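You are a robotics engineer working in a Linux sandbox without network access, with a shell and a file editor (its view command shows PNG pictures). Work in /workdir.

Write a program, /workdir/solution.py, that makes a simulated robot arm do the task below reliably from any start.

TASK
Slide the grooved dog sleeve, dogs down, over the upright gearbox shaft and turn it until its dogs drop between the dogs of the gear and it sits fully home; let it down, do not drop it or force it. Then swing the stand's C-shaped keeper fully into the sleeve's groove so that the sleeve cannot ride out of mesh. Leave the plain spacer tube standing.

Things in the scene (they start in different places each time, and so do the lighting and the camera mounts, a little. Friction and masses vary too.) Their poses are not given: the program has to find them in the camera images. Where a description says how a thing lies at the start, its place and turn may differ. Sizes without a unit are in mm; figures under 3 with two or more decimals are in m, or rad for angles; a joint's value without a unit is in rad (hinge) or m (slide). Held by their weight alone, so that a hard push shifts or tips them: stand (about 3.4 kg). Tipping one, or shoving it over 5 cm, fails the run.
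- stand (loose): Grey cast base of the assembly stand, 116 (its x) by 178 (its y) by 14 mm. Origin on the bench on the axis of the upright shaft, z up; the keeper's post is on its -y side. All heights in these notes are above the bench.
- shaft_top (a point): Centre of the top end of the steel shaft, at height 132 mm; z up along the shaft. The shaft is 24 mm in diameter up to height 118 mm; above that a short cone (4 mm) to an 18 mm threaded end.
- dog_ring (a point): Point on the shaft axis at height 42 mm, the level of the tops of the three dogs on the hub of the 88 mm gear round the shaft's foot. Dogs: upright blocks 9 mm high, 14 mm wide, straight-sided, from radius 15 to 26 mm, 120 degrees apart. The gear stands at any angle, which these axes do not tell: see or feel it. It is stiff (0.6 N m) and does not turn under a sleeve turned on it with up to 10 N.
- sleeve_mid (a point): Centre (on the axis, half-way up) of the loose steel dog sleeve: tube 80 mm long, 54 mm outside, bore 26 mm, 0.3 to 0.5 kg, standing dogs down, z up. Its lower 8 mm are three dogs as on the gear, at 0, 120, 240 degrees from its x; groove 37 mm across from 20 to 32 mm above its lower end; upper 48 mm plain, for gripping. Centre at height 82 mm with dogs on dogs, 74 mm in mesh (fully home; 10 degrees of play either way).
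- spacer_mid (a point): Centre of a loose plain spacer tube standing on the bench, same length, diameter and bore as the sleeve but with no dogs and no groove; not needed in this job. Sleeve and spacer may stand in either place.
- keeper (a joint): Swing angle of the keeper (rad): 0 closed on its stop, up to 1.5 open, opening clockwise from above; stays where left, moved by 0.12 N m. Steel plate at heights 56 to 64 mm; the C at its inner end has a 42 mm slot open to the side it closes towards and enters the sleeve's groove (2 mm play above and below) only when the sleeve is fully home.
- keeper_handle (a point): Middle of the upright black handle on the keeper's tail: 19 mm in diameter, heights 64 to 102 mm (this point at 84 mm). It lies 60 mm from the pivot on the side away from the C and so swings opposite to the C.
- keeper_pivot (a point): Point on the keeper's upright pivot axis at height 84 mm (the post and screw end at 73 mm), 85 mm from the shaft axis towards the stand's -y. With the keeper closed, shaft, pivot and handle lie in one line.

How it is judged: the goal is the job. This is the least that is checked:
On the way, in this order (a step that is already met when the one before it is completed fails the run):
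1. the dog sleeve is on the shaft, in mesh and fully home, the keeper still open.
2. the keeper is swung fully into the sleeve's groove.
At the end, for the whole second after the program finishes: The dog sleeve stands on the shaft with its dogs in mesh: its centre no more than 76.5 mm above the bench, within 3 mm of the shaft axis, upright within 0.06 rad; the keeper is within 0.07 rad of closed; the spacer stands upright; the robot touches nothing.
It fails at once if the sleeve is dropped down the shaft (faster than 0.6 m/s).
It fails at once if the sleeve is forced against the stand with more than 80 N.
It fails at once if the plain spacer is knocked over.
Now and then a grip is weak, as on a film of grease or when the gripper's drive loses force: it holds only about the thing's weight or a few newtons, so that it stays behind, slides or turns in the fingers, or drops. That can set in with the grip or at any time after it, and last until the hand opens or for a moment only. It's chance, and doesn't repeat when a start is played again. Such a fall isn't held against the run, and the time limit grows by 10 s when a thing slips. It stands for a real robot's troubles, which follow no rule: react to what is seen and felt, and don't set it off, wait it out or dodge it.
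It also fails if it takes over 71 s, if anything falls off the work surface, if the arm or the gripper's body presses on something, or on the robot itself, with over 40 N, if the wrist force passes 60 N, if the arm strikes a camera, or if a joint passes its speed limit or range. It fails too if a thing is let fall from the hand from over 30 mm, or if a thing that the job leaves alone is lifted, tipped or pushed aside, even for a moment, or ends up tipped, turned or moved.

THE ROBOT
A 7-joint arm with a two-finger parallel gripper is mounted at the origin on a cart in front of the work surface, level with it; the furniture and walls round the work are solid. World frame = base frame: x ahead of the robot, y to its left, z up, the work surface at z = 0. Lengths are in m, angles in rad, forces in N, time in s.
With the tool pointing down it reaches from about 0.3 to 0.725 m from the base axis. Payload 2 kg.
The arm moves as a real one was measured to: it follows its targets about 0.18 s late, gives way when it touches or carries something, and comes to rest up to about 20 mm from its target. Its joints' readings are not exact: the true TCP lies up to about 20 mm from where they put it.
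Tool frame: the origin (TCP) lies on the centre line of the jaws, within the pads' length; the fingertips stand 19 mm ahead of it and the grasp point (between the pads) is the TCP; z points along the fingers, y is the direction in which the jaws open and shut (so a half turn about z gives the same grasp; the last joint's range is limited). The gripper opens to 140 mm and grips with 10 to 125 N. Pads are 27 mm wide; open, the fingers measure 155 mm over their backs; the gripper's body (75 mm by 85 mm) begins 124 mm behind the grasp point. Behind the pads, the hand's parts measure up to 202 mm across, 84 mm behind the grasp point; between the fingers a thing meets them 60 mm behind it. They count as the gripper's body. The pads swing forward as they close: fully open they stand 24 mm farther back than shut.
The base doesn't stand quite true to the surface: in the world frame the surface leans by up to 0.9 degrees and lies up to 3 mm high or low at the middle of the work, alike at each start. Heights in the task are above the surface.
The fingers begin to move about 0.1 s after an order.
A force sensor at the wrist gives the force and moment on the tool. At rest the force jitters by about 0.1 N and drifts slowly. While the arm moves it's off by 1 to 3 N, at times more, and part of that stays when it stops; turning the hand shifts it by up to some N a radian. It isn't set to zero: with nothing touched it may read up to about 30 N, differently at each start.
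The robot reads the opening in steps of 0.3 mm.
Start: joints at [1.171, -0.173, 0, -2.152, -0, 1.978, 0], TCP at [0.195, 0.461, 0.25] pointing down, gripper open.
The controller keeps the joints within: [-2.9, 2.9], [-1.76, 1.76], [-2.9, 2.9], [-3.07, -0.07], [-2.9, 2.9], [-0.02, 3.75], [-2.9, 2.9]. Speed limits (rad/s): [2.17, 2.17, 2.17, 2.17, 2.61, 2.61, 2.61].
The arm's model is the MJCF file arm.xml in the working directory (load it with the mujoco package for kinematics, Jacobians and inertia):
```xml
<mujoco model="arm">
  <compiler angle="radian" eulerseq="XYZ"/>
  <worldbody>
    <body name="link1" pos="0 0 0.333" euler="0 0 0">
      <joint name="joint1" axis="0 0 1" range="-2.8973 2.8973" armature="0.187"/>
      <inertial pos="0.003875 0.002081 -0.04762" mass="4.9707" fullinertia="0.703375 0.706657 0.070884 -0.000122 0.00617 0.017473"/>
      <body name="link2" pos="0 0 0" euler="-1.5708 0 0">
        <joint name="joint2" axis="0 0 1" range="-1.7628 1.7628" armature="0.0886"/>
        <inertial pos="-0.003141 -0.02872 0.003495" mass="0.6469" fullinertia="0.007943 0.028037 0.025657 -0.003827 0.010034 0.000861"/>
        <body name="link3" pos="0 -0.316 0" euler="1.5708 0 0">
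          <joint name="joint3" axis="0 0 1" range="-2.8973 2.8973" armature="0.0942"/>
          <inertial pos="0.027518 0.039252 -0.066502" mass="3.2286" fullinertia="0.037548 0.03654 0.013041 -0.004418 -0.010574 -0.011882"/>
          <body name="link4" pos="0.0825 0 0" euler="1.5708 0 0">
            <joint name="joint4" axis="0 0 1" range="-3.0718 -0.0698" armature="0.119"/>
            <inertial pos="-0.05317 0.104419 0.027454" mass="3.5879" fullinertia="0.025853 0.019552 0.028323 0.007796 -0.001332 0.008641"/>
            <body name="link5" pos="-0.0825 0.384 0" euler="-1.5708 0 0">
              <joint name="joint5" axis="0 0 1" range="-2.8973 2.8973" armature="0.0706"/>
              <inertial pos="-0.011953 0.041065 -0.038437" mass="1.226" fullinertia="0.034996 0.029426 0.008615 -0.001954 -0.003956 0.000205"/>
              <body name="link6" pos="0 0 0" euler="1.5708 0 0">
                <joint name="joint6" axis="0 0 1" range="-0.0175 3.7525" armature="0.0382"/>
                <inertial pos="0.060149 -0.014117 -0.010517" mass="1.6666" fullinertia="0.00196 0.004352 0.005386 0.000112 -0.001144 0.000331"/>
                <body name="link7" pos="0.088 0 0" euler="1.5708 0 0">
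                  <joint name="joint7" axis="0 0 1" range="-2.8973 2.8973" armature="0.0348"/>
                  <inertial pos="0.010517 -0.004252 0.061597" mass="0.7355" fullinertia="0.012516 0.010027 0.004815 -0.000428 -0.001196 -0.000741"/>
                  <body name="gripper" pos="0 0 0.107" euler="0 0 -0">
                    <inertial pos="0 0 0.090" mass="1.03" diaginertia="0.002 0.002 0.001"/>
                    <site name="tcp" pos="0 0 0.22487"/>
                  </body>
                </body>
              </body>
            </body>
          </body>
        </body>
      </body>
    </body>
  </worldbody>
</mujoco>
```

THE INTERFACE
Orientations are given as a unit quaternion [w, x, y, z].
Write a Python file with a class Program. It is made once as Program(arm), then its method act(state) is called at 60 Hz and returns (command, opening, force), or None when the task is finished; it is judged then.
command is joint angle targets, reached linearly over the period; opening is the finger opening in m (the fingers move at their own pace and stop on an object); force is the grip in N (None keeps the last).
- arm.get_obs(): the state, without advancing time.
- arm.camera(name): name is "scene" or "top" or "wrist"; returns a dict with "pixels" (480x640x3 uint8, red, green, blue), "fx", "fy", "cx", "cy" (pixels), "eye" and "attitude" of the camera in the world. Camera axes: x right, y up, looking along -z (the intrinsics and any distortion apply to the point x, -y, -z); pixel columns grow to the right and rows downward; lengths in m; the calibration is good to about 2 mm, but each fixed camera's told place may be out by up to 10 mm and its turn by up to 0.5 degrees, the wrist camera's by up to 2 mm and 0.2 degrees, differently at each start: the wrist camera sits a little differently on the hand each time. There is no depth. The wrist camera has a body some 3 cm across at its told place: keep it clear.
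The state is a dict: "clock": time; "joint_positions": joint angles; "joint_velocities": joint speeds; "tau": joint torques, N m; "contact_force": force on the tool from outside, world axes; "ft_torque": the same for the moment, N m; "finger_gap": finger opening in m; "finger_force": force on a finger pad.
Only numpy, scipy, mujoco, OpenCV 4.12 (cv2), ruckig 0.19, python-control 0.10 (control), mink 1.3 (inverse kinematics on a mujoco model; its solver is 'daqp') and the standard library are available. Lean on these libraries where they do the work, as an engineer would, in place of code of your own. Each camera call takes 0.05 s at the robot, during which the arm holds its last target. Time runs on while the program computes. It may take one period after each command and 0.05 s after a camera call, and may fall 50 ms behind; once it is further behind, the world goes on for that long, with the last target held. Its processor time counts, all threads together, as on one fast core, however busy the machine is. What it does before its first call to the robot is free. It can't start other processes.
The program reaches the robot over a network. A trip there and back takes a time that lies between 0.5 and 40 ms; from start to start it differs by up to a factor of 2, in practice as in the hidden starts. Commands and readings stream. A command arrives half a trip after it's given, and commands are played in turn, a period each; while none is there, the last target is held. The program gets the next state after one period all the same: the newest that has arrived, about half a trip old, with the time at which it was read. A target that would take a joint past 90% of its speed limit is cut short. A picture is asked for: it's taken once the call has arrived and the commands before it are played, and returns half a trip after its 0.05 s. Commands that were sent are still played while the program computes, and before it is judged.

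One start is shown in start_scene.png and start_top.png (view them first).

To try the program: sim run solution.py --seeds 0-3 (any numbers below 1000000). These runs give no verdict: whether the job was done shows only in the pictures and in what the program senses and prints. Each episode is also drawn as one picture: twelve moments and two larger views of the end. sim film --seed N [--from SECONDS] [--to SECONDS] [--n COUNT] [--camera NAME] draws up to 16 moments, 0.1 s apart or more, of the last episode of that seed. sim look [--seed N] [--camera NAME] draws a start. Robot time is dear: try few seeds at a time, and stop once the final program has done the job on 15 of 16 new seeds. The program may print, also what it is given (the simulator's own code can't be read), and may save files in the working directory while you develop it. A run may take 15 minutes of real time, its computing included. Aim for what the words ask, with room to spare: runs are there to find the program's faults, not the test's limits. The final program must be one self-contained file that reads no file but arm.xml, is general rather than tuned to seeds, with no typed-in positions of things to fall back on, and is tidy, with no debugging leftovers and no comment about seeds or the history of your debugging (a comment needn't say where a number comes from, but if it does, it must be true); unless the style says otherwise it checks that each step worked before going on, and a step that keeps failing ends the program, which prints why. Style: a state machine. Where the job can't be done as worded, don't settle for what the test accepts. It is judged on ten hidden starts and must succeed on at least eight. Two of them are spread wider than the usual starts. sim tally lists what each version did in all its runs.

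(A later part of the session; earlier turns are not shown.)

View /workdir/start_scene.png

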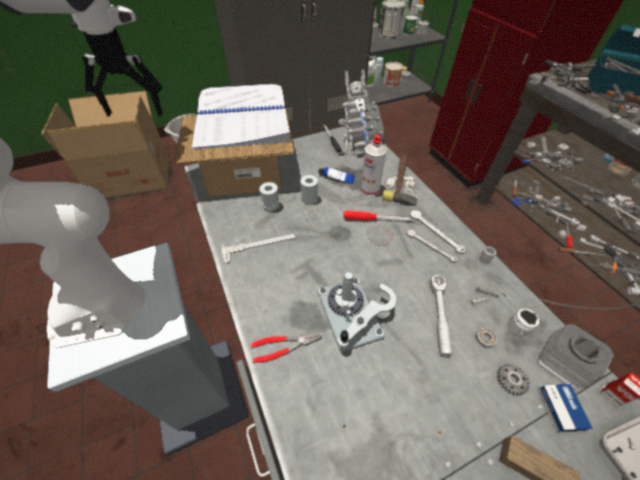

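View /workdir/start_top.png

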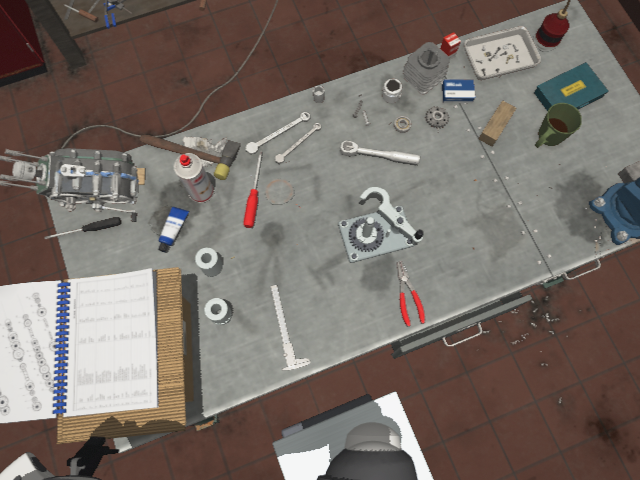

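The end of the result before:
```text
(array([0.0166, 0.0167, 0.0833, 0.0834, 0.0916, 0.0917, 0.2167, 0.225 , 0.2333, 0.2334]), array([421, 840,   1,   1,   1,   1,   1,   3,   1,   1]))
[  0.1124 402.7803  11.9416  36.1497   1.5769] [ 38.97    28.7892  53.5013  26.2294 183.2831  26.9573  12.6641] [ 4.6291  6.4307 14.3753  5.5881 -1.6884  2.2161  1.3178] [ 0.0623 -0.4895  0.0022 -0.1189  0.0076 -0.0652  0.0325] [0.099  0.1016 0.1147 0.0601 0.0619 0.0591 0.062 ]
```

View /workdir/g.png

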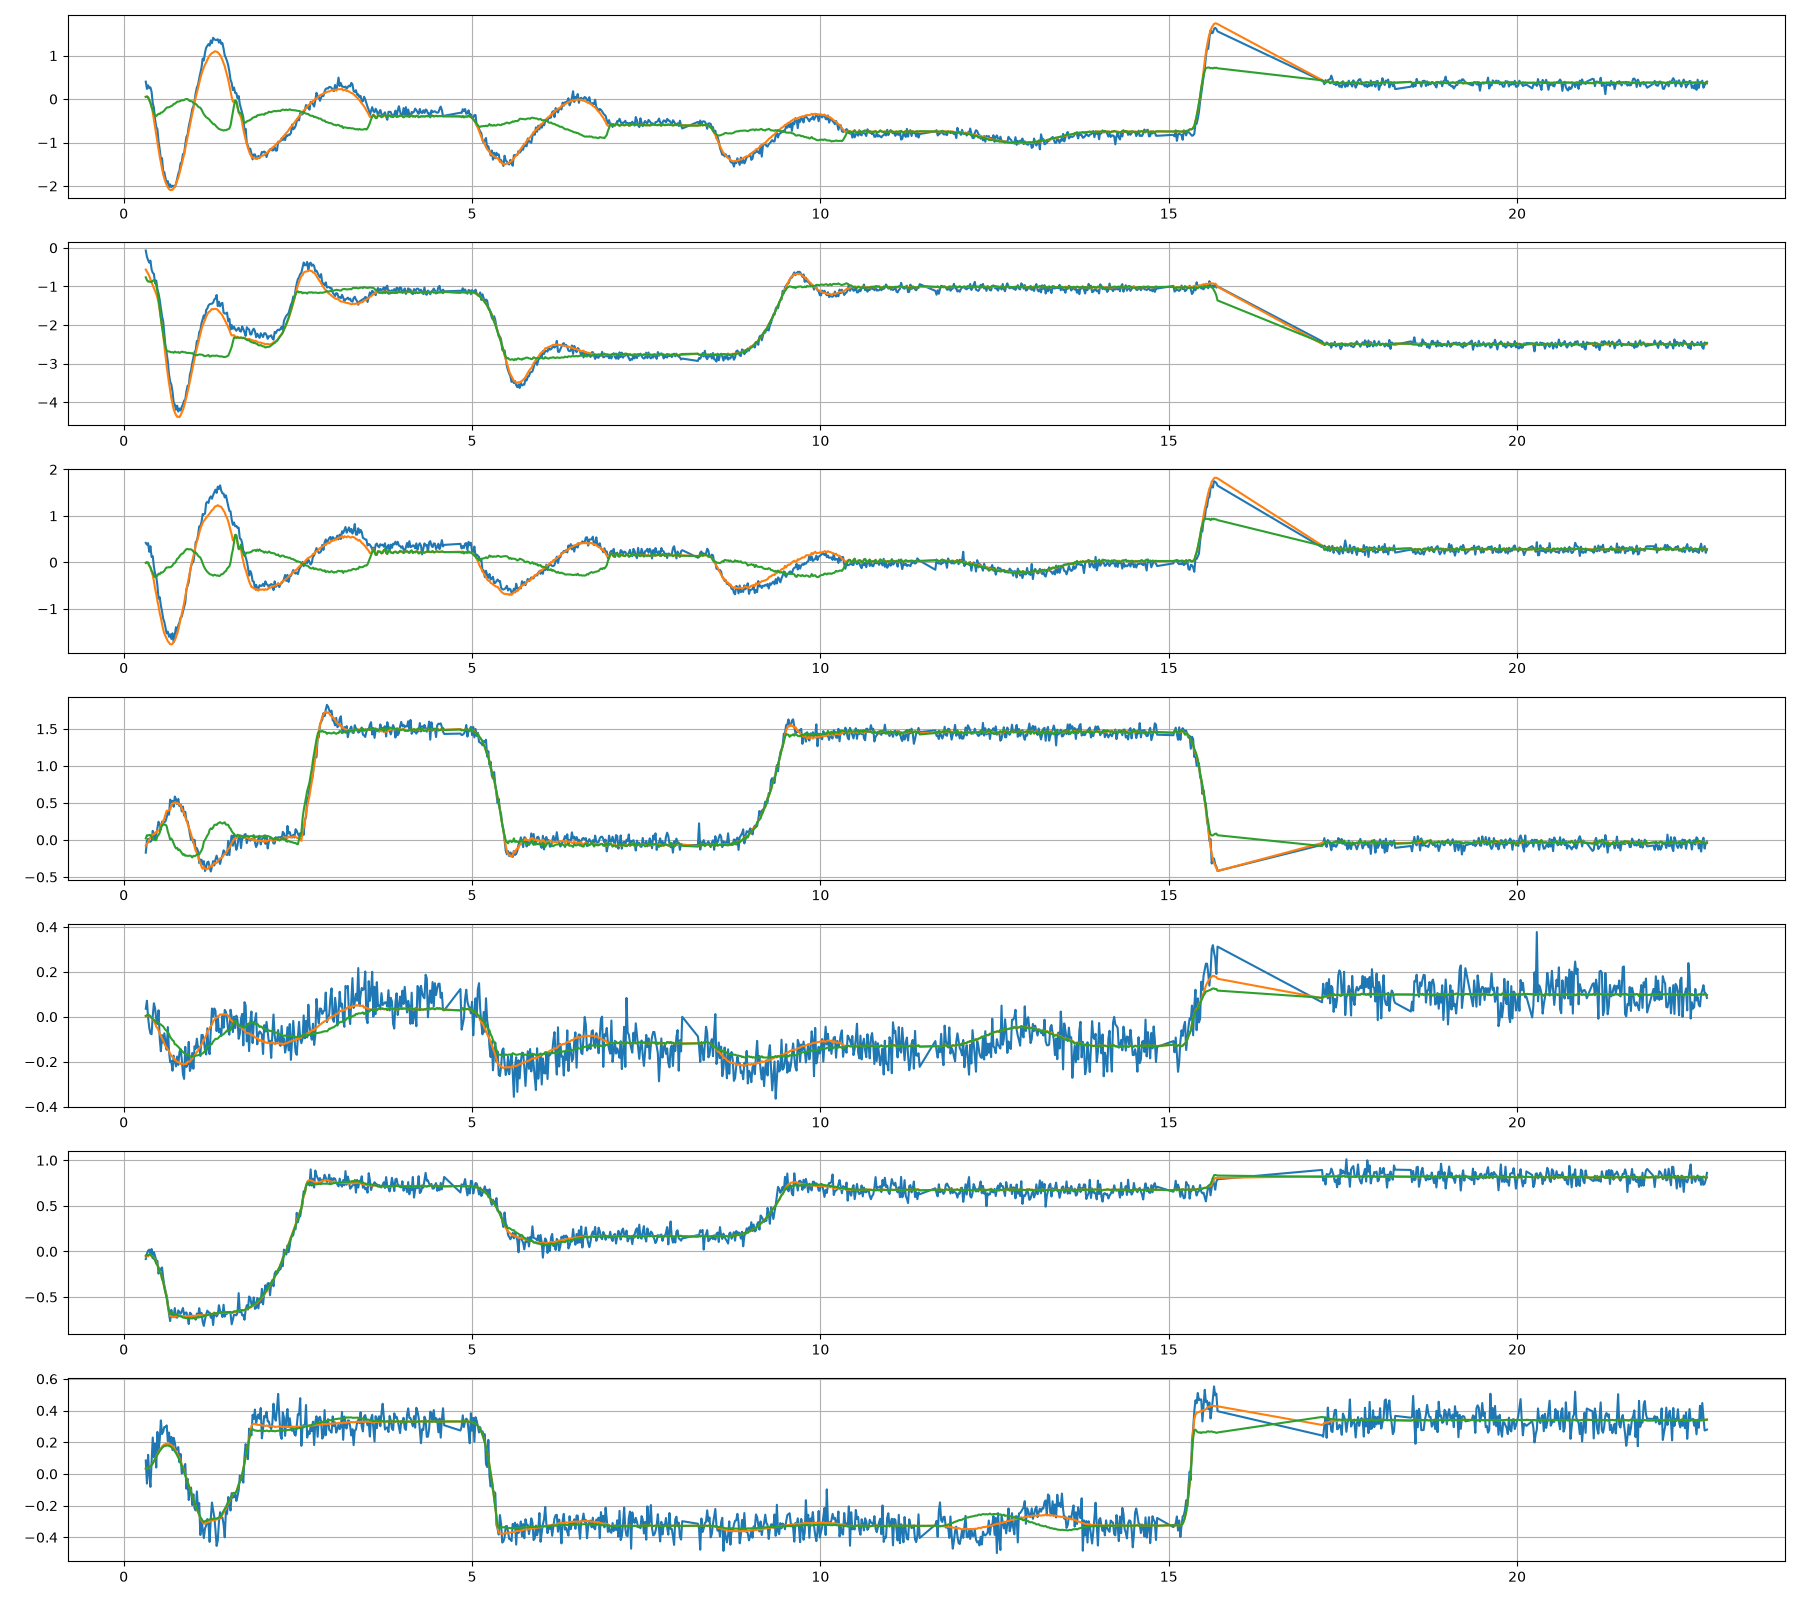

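```bash
cd /workdir; cat > servo.py <<'E'
import numpy as np, mujoco
from collections import deque
from scipy.spatial.transform import Rotation

DT = 1 / 60


def rotvec(v):
    return Rotation.from_rotvec(v).as_matrix()


def turn_between(a, b):
    """Rotation vector, in world axes, that takes attitude a to attitude b."""
    return Rotation.from_matrix(b @ a.T).as_rotvec()


class Servo:
    """Turns a wanted tool pose into joint targets for the soft, sticky, late arm.

    The arm acts as a spring and damper (in the joints and at the flange) with dry friction.
    The targets are displaced so that the spring supplies the torque which the motion needs."""

    JOINT_K = np.array([40., 30, 50, 25, 35, 25, 10])
    JOINT_D = np.array([4., 6, 5, 5, 3, 2, 1])
    FLANGE_K = np.array([400., 400, 400, 15, 15, 15])
    FLANGE_D = np.array([37., 37, 37, 2, 2, 2])
    FRICTION = np.array([.45, .75, .5, .7, .45, .6, .3])
    DELAY = 0.11
    MAX_STEP = 0.8 * DT * np.array([2.17] * 4 + [2.61] * 3)

    def __init__(self):
        self.model = mujoco.MjModel.from_xml_path("arm.xml")
        self.data = mujoco.MjData(self.model)
        self.flange = self.model.body("gripper").id
        self.limits = self.model.jnt_range + [0.05, -0.05]
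        self.history = deque(maxlen=30)
        self.trim = np.zeros(7)
        self.velocity = np.zeros(7)
        self.accel = np.zeros(7)
        self.error = np.zeros(7)
        self.push = np.zeros(3)
        self.compliant = False

    def start(self, q):
        self.q_ref, self.command = q.copy(), q.copy()
        self.pos, self.rot = self.fk(q)

    def fk(self, q):
        self.data.qpos[:] = q
        mujoco.mj_kinematics(self.model, self.data)
        mujoco.mj_comPos(self.model, self.data)
        return self.data.site_xpos[0].copy(), self.data.site_xmat[0].reshape(3, 3).copy()

    def tcp_jacobian(self):
        jac = np.zeros((6, 7))
        mujoco.mj_jacSite(self.model, self.data, jac[:3], jac[3:], 0)
        return jac

    def ik(self, pos, rot, q, steps=3):
        """Newton steps with the third joint left where it is."""
        for _ in range(steps):
            p, r = self.fk(q)
            miss = np.r_[pos - p, turn_between(r, rot)]
            jac = self.tcp_jacobian()
            jac[:, 2] = 0
            step = jac.T @ np.linalg.solve(jac @ jac.T + 1e-5 * np.eye(6), miss)
            q = np.clip(q + np.clip(step, -0.4, 0.4), *self.limits.T)
        return q

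    def step(self, clock, q):
        q_ref = self.ik(self.pos, self.rot, self.q_ref)
        velocity = (q_ref - self.q_ref) / DT
        self.accel += 0.5 * (np.clip((velocity - self.velocity) / DT, -6, 6) - self.accel)
        self.q_ref, self.velocity = q_ref, velocity
        self.history.append((clock, q_ref))
        due = next((r for t, r in reversed(self.history) if t <= clock - self.DELAY + DT / 2), self.history[0][1])
        self.error = due - q

        self.fk(q_ref)
        jac = np.zeros((6, 7))
        mujoco.mj_jacBody(self.model, self.data, jac[:3], jac[3:], self.flange)
        stiffness = np.diag(self.JOINT_K) + jac.T @ (self.FLANGE_K[:, None] * jac)
        damping = np.diag(self.JOINT_D) + jac.T @ (self.FLANGE_D[:, None] * jac)
        inertial = np.zeros(7)
        mujoco.mj_crb(self.model, self.data)
        mujoco.mj_mulM(self.model, self.data, inertial, self.accel)

        drive = velocity.copy()
        if not self.compliant:
            drive += P[0] * self.error
            self.trim += DT * P[1] * self.FRICTION * np.clip(self.error / P[2], -1, 1)
            self.trim = np.clip(self.trim, -3, 3)
        torque = (inertial + damping @ velocity + self.FRICTION * np.tanh(drive / P[3]) + self.trim
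                  + self.tcp_jacobian()[:3].T @ self.push)
        target = np.clip(q_ref + np.linalg.solve(stiffness, torque), *self.limits.T)
        self.command = self.command + np.clip(target - self.command, -self.MAX_STEP, self.MAX_STEP)
        return self.command
P=[3,1.5,0.003,0.008]
E
cat > loc.py <<'E'
import servo,sys
from servo import *
np.set_printoptions(precision=2,suppress=True,linewidth=200)
def sim(fr,delay,plot=False):
    m=mujoco.MjModel.from_xml_path('arm.xml');m.opt.timestep=1/600;m.dof_frictionloss[:]=fr;m.dof_solref[:]=[.004,1];m.dof_solimp[:,:2]=.99;m.opt.noslip_iterations=3
    d=mujoco.MjData(m);d.qpos[:]=[0.2,-0.173,0,-2.152,0,1.978,0];s=Servo();s.start(d.qpos.copy());fl=s.flange
    Q=deque([d.qpos.copy()]*delay);L=[];ends=[]
    def step():
        Q.append(s.step(d.time,d.qpos.copy()).copy());c=Q.popleft()
        for i in range(10):
            mujoco.mj_step1(m,d);J=np.zeros((6,7));mujoco.mj_jacBody(m,d,J[:3],J[3:],fl);e=c-d.qpos
            d.qfrc_applied[:]=d.qfrc_bias+s.JOINT_K*e-s.JOINT_D*d.qvel+J.T@(s.FLANGE_K*(J@e)-s.FLANGE_D*(J@d.qvel))+np.array([0,.5,0,.1,0,.06,0]);mujoco.mj_step2(m,d)
        s.fk(s.q_ref);L.append(np.r_[s.tcp_jacobian()@s.error])
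    for dp,dy,T in [([0,0,.15],0,1.2),([.1,.1,-.2],.5,1.8),([0,0,-.12],0,1.2),([0,0,.16],0,1.2),([.03,-.3,0],-1,1.8),([-.04,.01,0],0,.8),([.002,.002,0],0,.3),([0,0,-.1],0,2.5)]:
        p0,R0=s.pos,s.rot;n=int(T*60)
        for i in range(1,n+1):
            u=i/n;u=u**3*(10-15*u+6*u*u);s.pos=p0+u*np.array(dp);s.rot=rotvec([0,0,u*dy])@R0;step()
        for i in range(48):step()
        ends.append([np.linalg.norm(L[-24][:3]),np.linalg.norm(L[-1][:3]),np.linalg.norm(L[-1][3:])])
    return np.array(L),np.array(ends)*1e3
if __name__=='__main__':
  F=np.array([.5,.85,.6,.75,.5,.7,.33])
  for P in ([3,1.5,.003,.008],[3,1.5,.003,.004],[2,1,.003,.002],[3,.7,.003,.015],[3,3,.006,.008],[3,3,.003,.015],[3,2,.002,.03]):
    servo.P[:]=P
    print(P,[ (lambda L,e:np.r_[np.abs(L[:,:3]).max()*1e3,e.mean(0),e[:,1].max()])(*sim(F*k,dl)) for k,dl in((1,6),(.8,7),(1.3,5))])
E
python3 loc.py
```

```text
[3, 1.5, 0.003, 0.008] [array([4.48, 0.86, 0.57, 1.45, 1.2 ]), array([3.09, 0.77, 0.6 , 0.66, 1.04]), array([6.35, 1.77, 1.16, 2.31, 2.35])]
[3, 1.5, 0.003, 0.004] [array([3.37, 0.78, 0.56, 1.68, 1.02]), array([2.88, 0.82, 0.45, 0.73, 0.92]), array([6.33, 1.62, 1.06, 2.41, 2.31])]
[2, 1, 0.003, 0.002] [array([3.49, 0.84, 0.58, 1.49, 1.05]), array([2.5 , 0.68, 0.4 , 0.68, 0.83]), array([6.87, 1.61, 0.99, 1.82, 2.15])]
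[3, 0.7, 0.003, 0.015] [array([3.55, 1.32, 1.02, 2.83, 1.7 ]), array([4.  , 0.84, 0.71, 1.48, 1.27]), array([6.88, 1.86, 1.48, 5.35, 2.49])]
[3, 3, 0.006, 0.008] [array([4.2 , 1.02, 0.81, 1.98, 1.7 ]), array([3.43, 1.2 , 0.8 , 1.22, 1.5 ]), array([5.81, 2.12, 1.33, 3.53, 1.99])]
[3, 3, 0.003, 0.015] [array([4.3 , 1.  , 0.85, 1.54, 1.21]), array([3.82, 1.23, 0.55, 1.55, 1.29]), array([7.06, 1.85, 1.25, 2.93, 2.26])]
[3, 2, 0.002, 0.03] [array([4.51, 1.24, 0.79, 1.25, 1.31]), array([3.61, 0.58, 0.74, 1.43, 1.34]), array([6.92, 1.98, 1.3 , 2.4 , 2.4 ])]
```

```bash
cd /workdir; sed -i 's/P\[0\]/2.5/;s/P\[1\]/1.3/;s/P\[2\]/0.003/;s/P\[3\]/0.003/;/^P=/d' servo.py; cp servo.py p1.py; cat >> p1.py <<'E'
import pickle,time
class Program:
    def __init__(s, arm):
        s.arm=arm; s.s=Servo(); s.g=s.run(); s.log=[]; s.pics=[]
    def move(s,p,yaw,T,tilt=0):
        R=rotvec([0,0,yaw])@rotvec([np.pi,0,0])@rotvec([0,tilt,0])
        p0,R0=s.s.pos,s.s.rot; rv=turn_between(R0,R); n=int(T*60)
        for i in range(1,n+1):
            u=i/n; u=u**3*(10-15*u+6*u*u)
            s.s.pos=p0+(np.array(p)-p0)*u; s.s.rot=rotvec(rv*u)@R0; yield
    def wait(s,T):
        for i in range(int(T*60)): yield
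    def snap(s,n):
        c=s.arm.camera(n); c['name']=n; c['st']=s.arm.get_obs(); s.pics.append(c); return c
    def run(s):
        s.snap('scene');s.snap('top')
        s.s.start(np.array(s.st['joint_positions']))
        for p,y,T,tl in [([.44,.17,.40],0,2,.26),([.44,-.08,.40],0,1.3,.26),([.52,-.03,.24],0,1.3,0),([.5,.15,.24],-.6,1.3,0)]:
            yield from s.move(p,y,T,tl); yield from s.wait(.5); s.snap('wrist'); print(np.round(s.s.error,4))
        pickle.dump((s.log,s.pics),open(f'd/p1_{int(time.time()*1000)}.pkl','wb'))
    def act(s,st):
        s.st=st
        try: next(s.g)
        except StopIteration: return None
        q=s.s.step(st['clock'],np.array(st['joint_positions']))
        s.log.append((st,q.copy(),s.s.q_ref.copy(),s.s.error.copy(),s.s.trim.copy()))
        return q,.14,40
E
sim run p1.py --seeds 1-2; sim run p1.py --seeds 10-11; sim run p1.py --seeds 5; ls d
cat > a3.py <<'E'
import pickle,glob,cv2,numpy as np
rows=[]
for f in sorted(glob.glob('d/p1*')):
    log,pics=pickle.load(open(f,'rb'))
    rows.append(np.hstack([c['pixels'][:,:,::-1] for c in pics[2:]]))
cv2.imwrite('m.png',cv2.resize(np.vstack(rows),None,fx=.75,fy=.75,interpolation=cv2.INTER_AREA))
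import matplotlib; matplotlib.use('Agg'); import matplotlib.pyplot as plt
f,a=plt.subplots(3,1,figsize=(16,10));t=[l[0]['clock'] for l in log]
a[0].plot(t,[l[3] for l in log]);a[0].legend(range(1,8));a[1].plot(t,[l[4] for l in log]);a[2].plot(t,[l[0]['joint_velocities'] for l in log]);[x.grid() for x in a];plt.tight_layout();plt.savefig('g.png')
E
python3 a3.py
```

View /workdir/m.png

View /workdir/g.png

```text
seed 1: ran (9.76 s)
  peaks (forces smoothed over 0.04 s; joint_speed as a share of its limit): {'wrist_N': 1.74, 'joint_speed': 0.54}
  printed:
    [ 0.0034 -0.0015  0.0002  0.003  -0.001   0.0009  0.0009]
    [ 0.0029 -0.0019 -0.0004 -0.0001  0.0047 -0.0005  0.0068]
    [ 0.0011 -0.0063 -0.0009 -0.0014 -0.0016 -0.0031 -0.0065]
    [-0.003  -0.001   0.0006 -0.0004  0.0005 -0.0002 -0.0097]
seed 2: ran (9.72 s)
  peaks (forces smoothed over 0.04 s; joint_speed as a share of its limit): {'wrist_N': 1.72, 'joint_speed': 0.54}
  printed:
    [ 0.0022 -0.0011  0.0007  0.0023 -0.0006  0.0017 -0.0001]
    [ 0.0047 -0.0018 -0.0021 -0.0008  0.0037 -0.001   0.0073]
    [ 0.0006 -0.0015 -0.0012 -0.0003 -0.0015 -0.0016 -0.005 ]
    [-0.0032 -0.0005  0.0012 -0.0004  0.0001 -0.0009 -0.0056]
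seed 1 drawn, picture: /workdir/pics/film_3_1.png
seed 2 drawn, picture: /workdir/pics/film_3_2.png
2 run
seed 10: ran (9.67 s)
  peaks (forces smoothed over 0.04 s; joint_speed as a share of its limit): {'wrist_N': 1.67, 'joint_speed': 0.54}
  printed:
    [-0.0008 -0.0003  0.0014  0.0019 -0.0007  0.0024  0.0007]
    [ 0.0012 -0.0009 -0.0005 -0.0005  0.0042 -0.0008  0.0026]
    [ 0.0012  0.0011 -0.0015  0.0003 -0.0027 -0.     -0.0029]
    [-0.0002 -0.0006  0.0008 -0.0004 -0.0003 -0.0006  0.001 ]
seed 11: ran (9.72 s)
  peaks (forces smoothed over 0.04 s; joint_speed as a share of its limit): {'wrist_N': 1.72, 'joint_speed': 0.54}
  printed:
    [ 0.0022 -0.0011  0.0007  0.0023 -0.0006  0.0017 -0.0001]
    [ 0.0047 -0.0018 -0.0021 -0.0007  0.0036 -0.0009  0.0072]
    [ 0.0006 -0.0015 -0.0012 -0.0003 -0.0015 -0.0015 -0.005 ]
    [-0.0032 -0.0005  0.0012 -0.0004  0.0001 -0.0009 -0.0055]
seed 10 drawn, picture: /workdir/pics/film_5_10.png
seed 11 drawn, picture: /workdir/pics/film_5_11.png
2 run
seed 5: ran (9.65 s)
  peaks (forces smoothed over 0.04 s; joint_speed as a share of its limit): {'wrist_N': 1.67, 'joint_speed': 0.54}
  printed:
    [-0.0008 -0.0003  0.0014  0.0019 -0.0007  0.0024  0.0007]
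    [ 0.0012 -0.0009 -0.0005 -0.0005  0.0042 -0.0007  0.0026]
    [ 0.0012  0.0012 -0.0015  0.0004 -0.0027  0.0002 -0.0029]
    [-0.0001 -0.0006  0.0008 -0.001  -0.0003  0.001   0.001 ]
seed 5 drawn, picture: /workdir/pics/film_6_5.png
1 run
p0_1799220245140.pkl
p1_1799220458911.pkl
p1_1799220461474.pkl
p1_1799220487590.pkl
p1_1799220487687.pkl
p1_1799220513885.pkl
```

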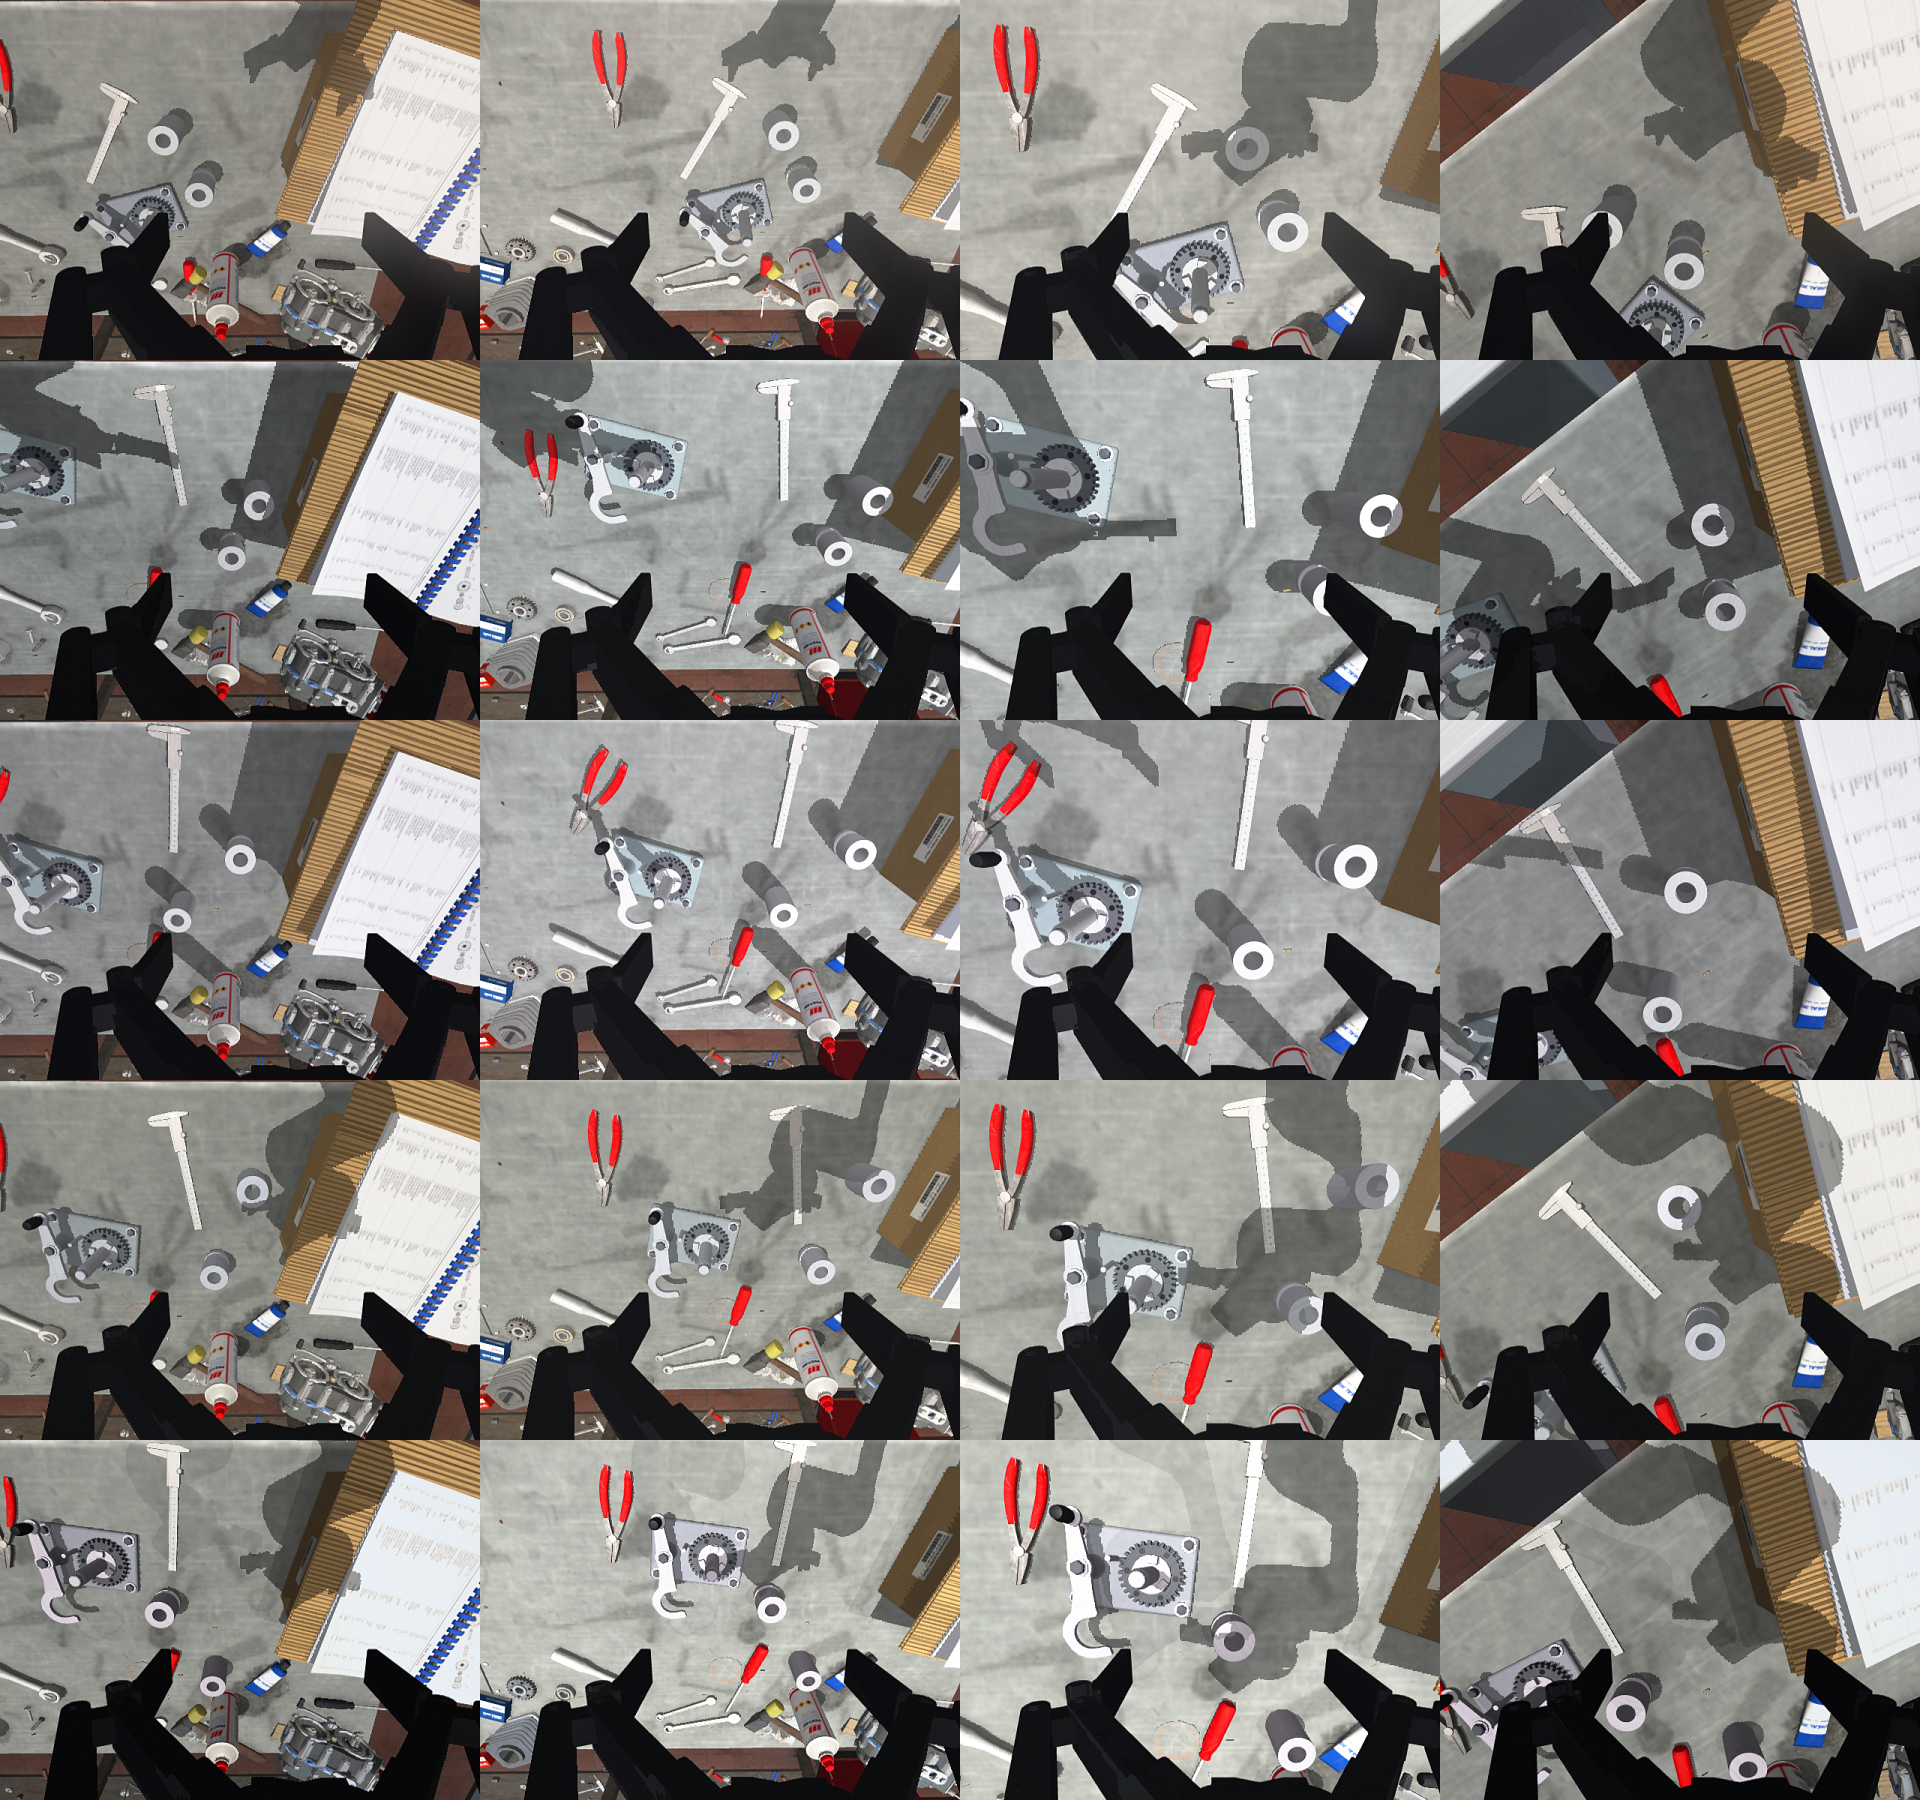

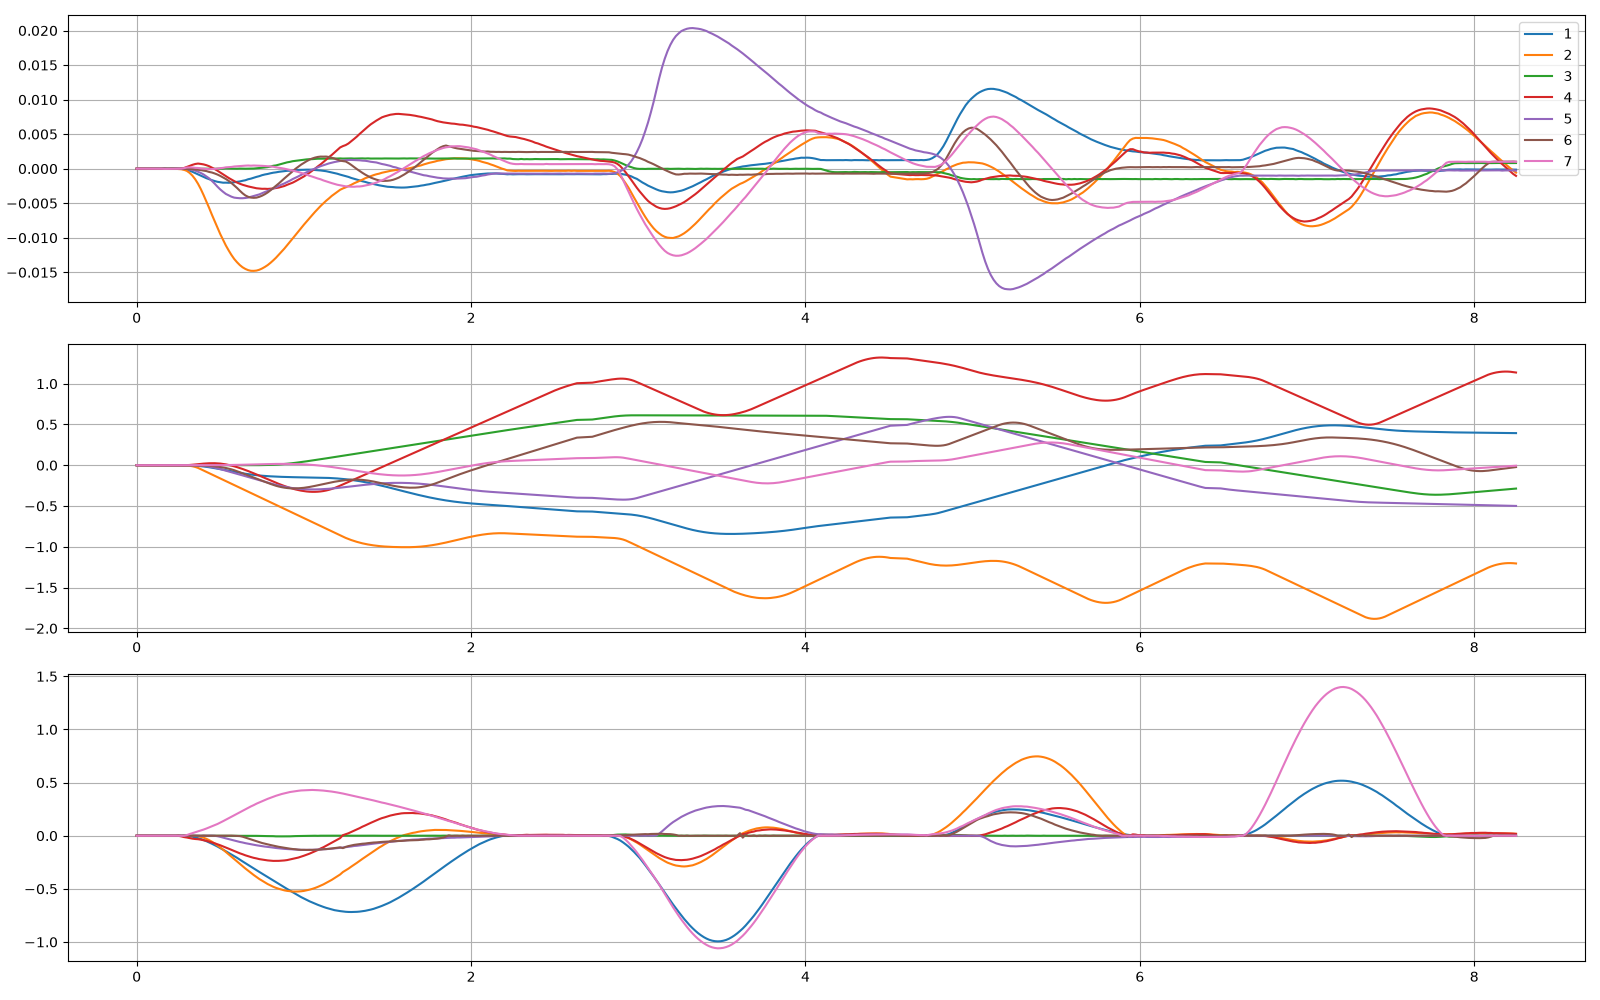

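```bash
cd /workdir; cat > a4.py <<'E'
import pickle,glob,cv2,numpy as np
from servo import *
from scipy.signal import savgol_filter
from scipy.optimize import least_squares
np.set_printoptions(precision=3,suppress=True,linewidth=200)
s=Servo();m=s.model;d=s.data;ALL=[]
for f in sorted(glob.glob('d/p[01]*')):
    log,pics=pickle.load(open(f,'rb'))
    t=np.array([l[0]['clock'] for l in log]);Q,V,T=[np.array([l[0][k] for l in log]) for k in('joint_positions','joint_velocities','tau')];C=np.array([l[1] for l in log])
    A=savgol_filter(V,7,2,deriv=1,delta=1/60,axis=0);K=[];D=[];B=[];I=[];Jz=[];G=[]
    for q,v,a in zip(Q,V,A):
        d.qpos[:]=q;d.qvel[:]=0;mujoco.mj_forward(m,d);g=d.qfrc_bias.copy();d.qvel[:]=v;mujoco.mj_forward(m,d)
        J=np.zeros((6,7));mujoco.mj_jacBody(m,d,J[:3],J[3:],s.flange);r=np.zeros(7);mujoco.mj_mulM(m,d,r,a)
        K.append(np.diag(s.JOINT_K)+J.T@(s.FLANGE_K[:,None]*J));D.append((np.diag(s.JOINT_D)+J.T@(s.FLANGE_D[:,None]*J))@v);G.append(g);B.append(d.qfrc_bias.copy());I.append(r);Jz.append(J[2])
    K,D,B,I,Jz,G=map(np.array,(K,D,B,I,Jz,G))
    def M(dl): return np.einsum('nij,nj->ni',K,np.array([np.interp(t-dl,t,C[:,j]) for j in range(7)]).T-Q)-D
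    ds=np.arange(.05,.16,.004);e=[np.abs((x:=M(dl)-(T-B))-np.median(x,0)).mean() for dl in ds];dl=ds[np.argmin(e)];print(f,dl,min(e),np.median(M(dl)-(T-B),0))
    ALL.append((M(dl)-I,V,G,Jz))
R,V,G,Jz=[np.vstack(x) for x in zip(*ALL)]
for j in range(7):
    ok=(np.abs(V[:,j])>.008)&(np.abs(V[:,6])<1.9);v=V[ok,j]
    for cols in ([np.sign(v),np.ones(len(v))],[np.sign(v),np.ones(len(v)),v,np.sign(v)*np.abs(G[ok,j]),Jz[ok,j]]):
        X=np.array(cols).T;r=least_squares(lambda x:X@x-R[ok,j],np.zeros(len(cols)),loss='soft_l1',f_scale=.05);print(j+1,ok.sum(),r.x,np.median(np.abs(r.fun)))
E
python3 a4.py
cat > a5.py <<'E'
import pickle,glob,cv2,numpy as np
from scipy.spatial.transform import Rotation as Rot
F=sorted(glob.glob('d/p1*'))
o=[]
for fi,vi,c in ((4,4,(255,195)),(2,4,(165,255)),(0,4,(310,360)),(3,4,(245,255))):
    log,pics=pickle.load(open(F[fi],'rb'));x,y=c;im=cv2.copyMakeBorder(pics[vi]['pixels'][:,:,::-1],200,200,200,200,0)
    o.append(cv2.resize(im[y+200-100:y+200+100,x+200-140:x+200+100],None,fx=4,fy=4,interpolation=cv2.INTER_CUBIC))
cv2.imwrite('m.png',np.vstack([np.hstack(o[:2]),np.hstack(o[2:])]))
E
python3 a5.py
```

View /workdir/m.png

```text
d/p0_1799220245140.pkl 0.11400000000000006 0.10379501770499568 [-0.081  0.414  0.     0.168 -0.004  0.096 -0.029]
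d/p1_1799220458911.pkl 0.13800000000000007 0.120148300996403 [-0.102  0.385  0.002  0.086 -0.024  0.099 -0.035]
d/p1_1799220461474.pkl 0.12600000000000006 0.11813436093442982 [-0.143  0.388 -0.022  0.077 -0.024  0.105 -0.017]
d/p1_1799220487590.pkl 0.12600000000000006 0.11644748177366622 [-0.136  0.392 -0.013  0.085 -0.015  0.098 -0.014]
d/p1_1799220487687.pkl 0.11800000000000006 0.11889625090012287 [-0.134  0.386 -0.017  0.081 -0.022  0.104 -0.013]
d/p1_1799220513885.pkl 0.11800000000000006 0.11801526637540054 [-0.135  0.383 -0.007  0.082 -0.02   0.108 -0.02 ]
1 2023 [ 0.776 -0.   ] 0.1514144864198561
1 2023 [0.707 0.019 0.248 0.    0.   ] 0.15363046933193691
2 1990 [ 0.874 -1.529] 0.10061557747634747
2 1990 [ 0.811 -1.725 -0.109  0.004 -0.419] 0.09968484714527559
3 98 [0.826 0.082] 0.0651752607450467
3 98 [  1.796   0.157 -99.983   0.514  35.516] 0.1465686343509543
4 2025 [0.795 0.901] 0.14859146706750903
4 2025 [ 1.974 -3.592 -0.212 -0.05   9.368] 0.050595963609905176
5 1311 [0.904 0.166] 0.029658930397658878
5 1311 [ 1.014  0.171  0.033 -0.161 -4.456] 0.018013793793874244
6 891 [0.763 0.176] 0.052480813378031566
6 891 [ 0.579 -0.469  0.09   0.059  6.624] 0.02716573157782276
7 2325 [ 0.328 -0.033] 0.030795288871810933
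7 2325 [ 0.316 -0.033  0.014  2.38   0.   ] 0.028732782928576506
```

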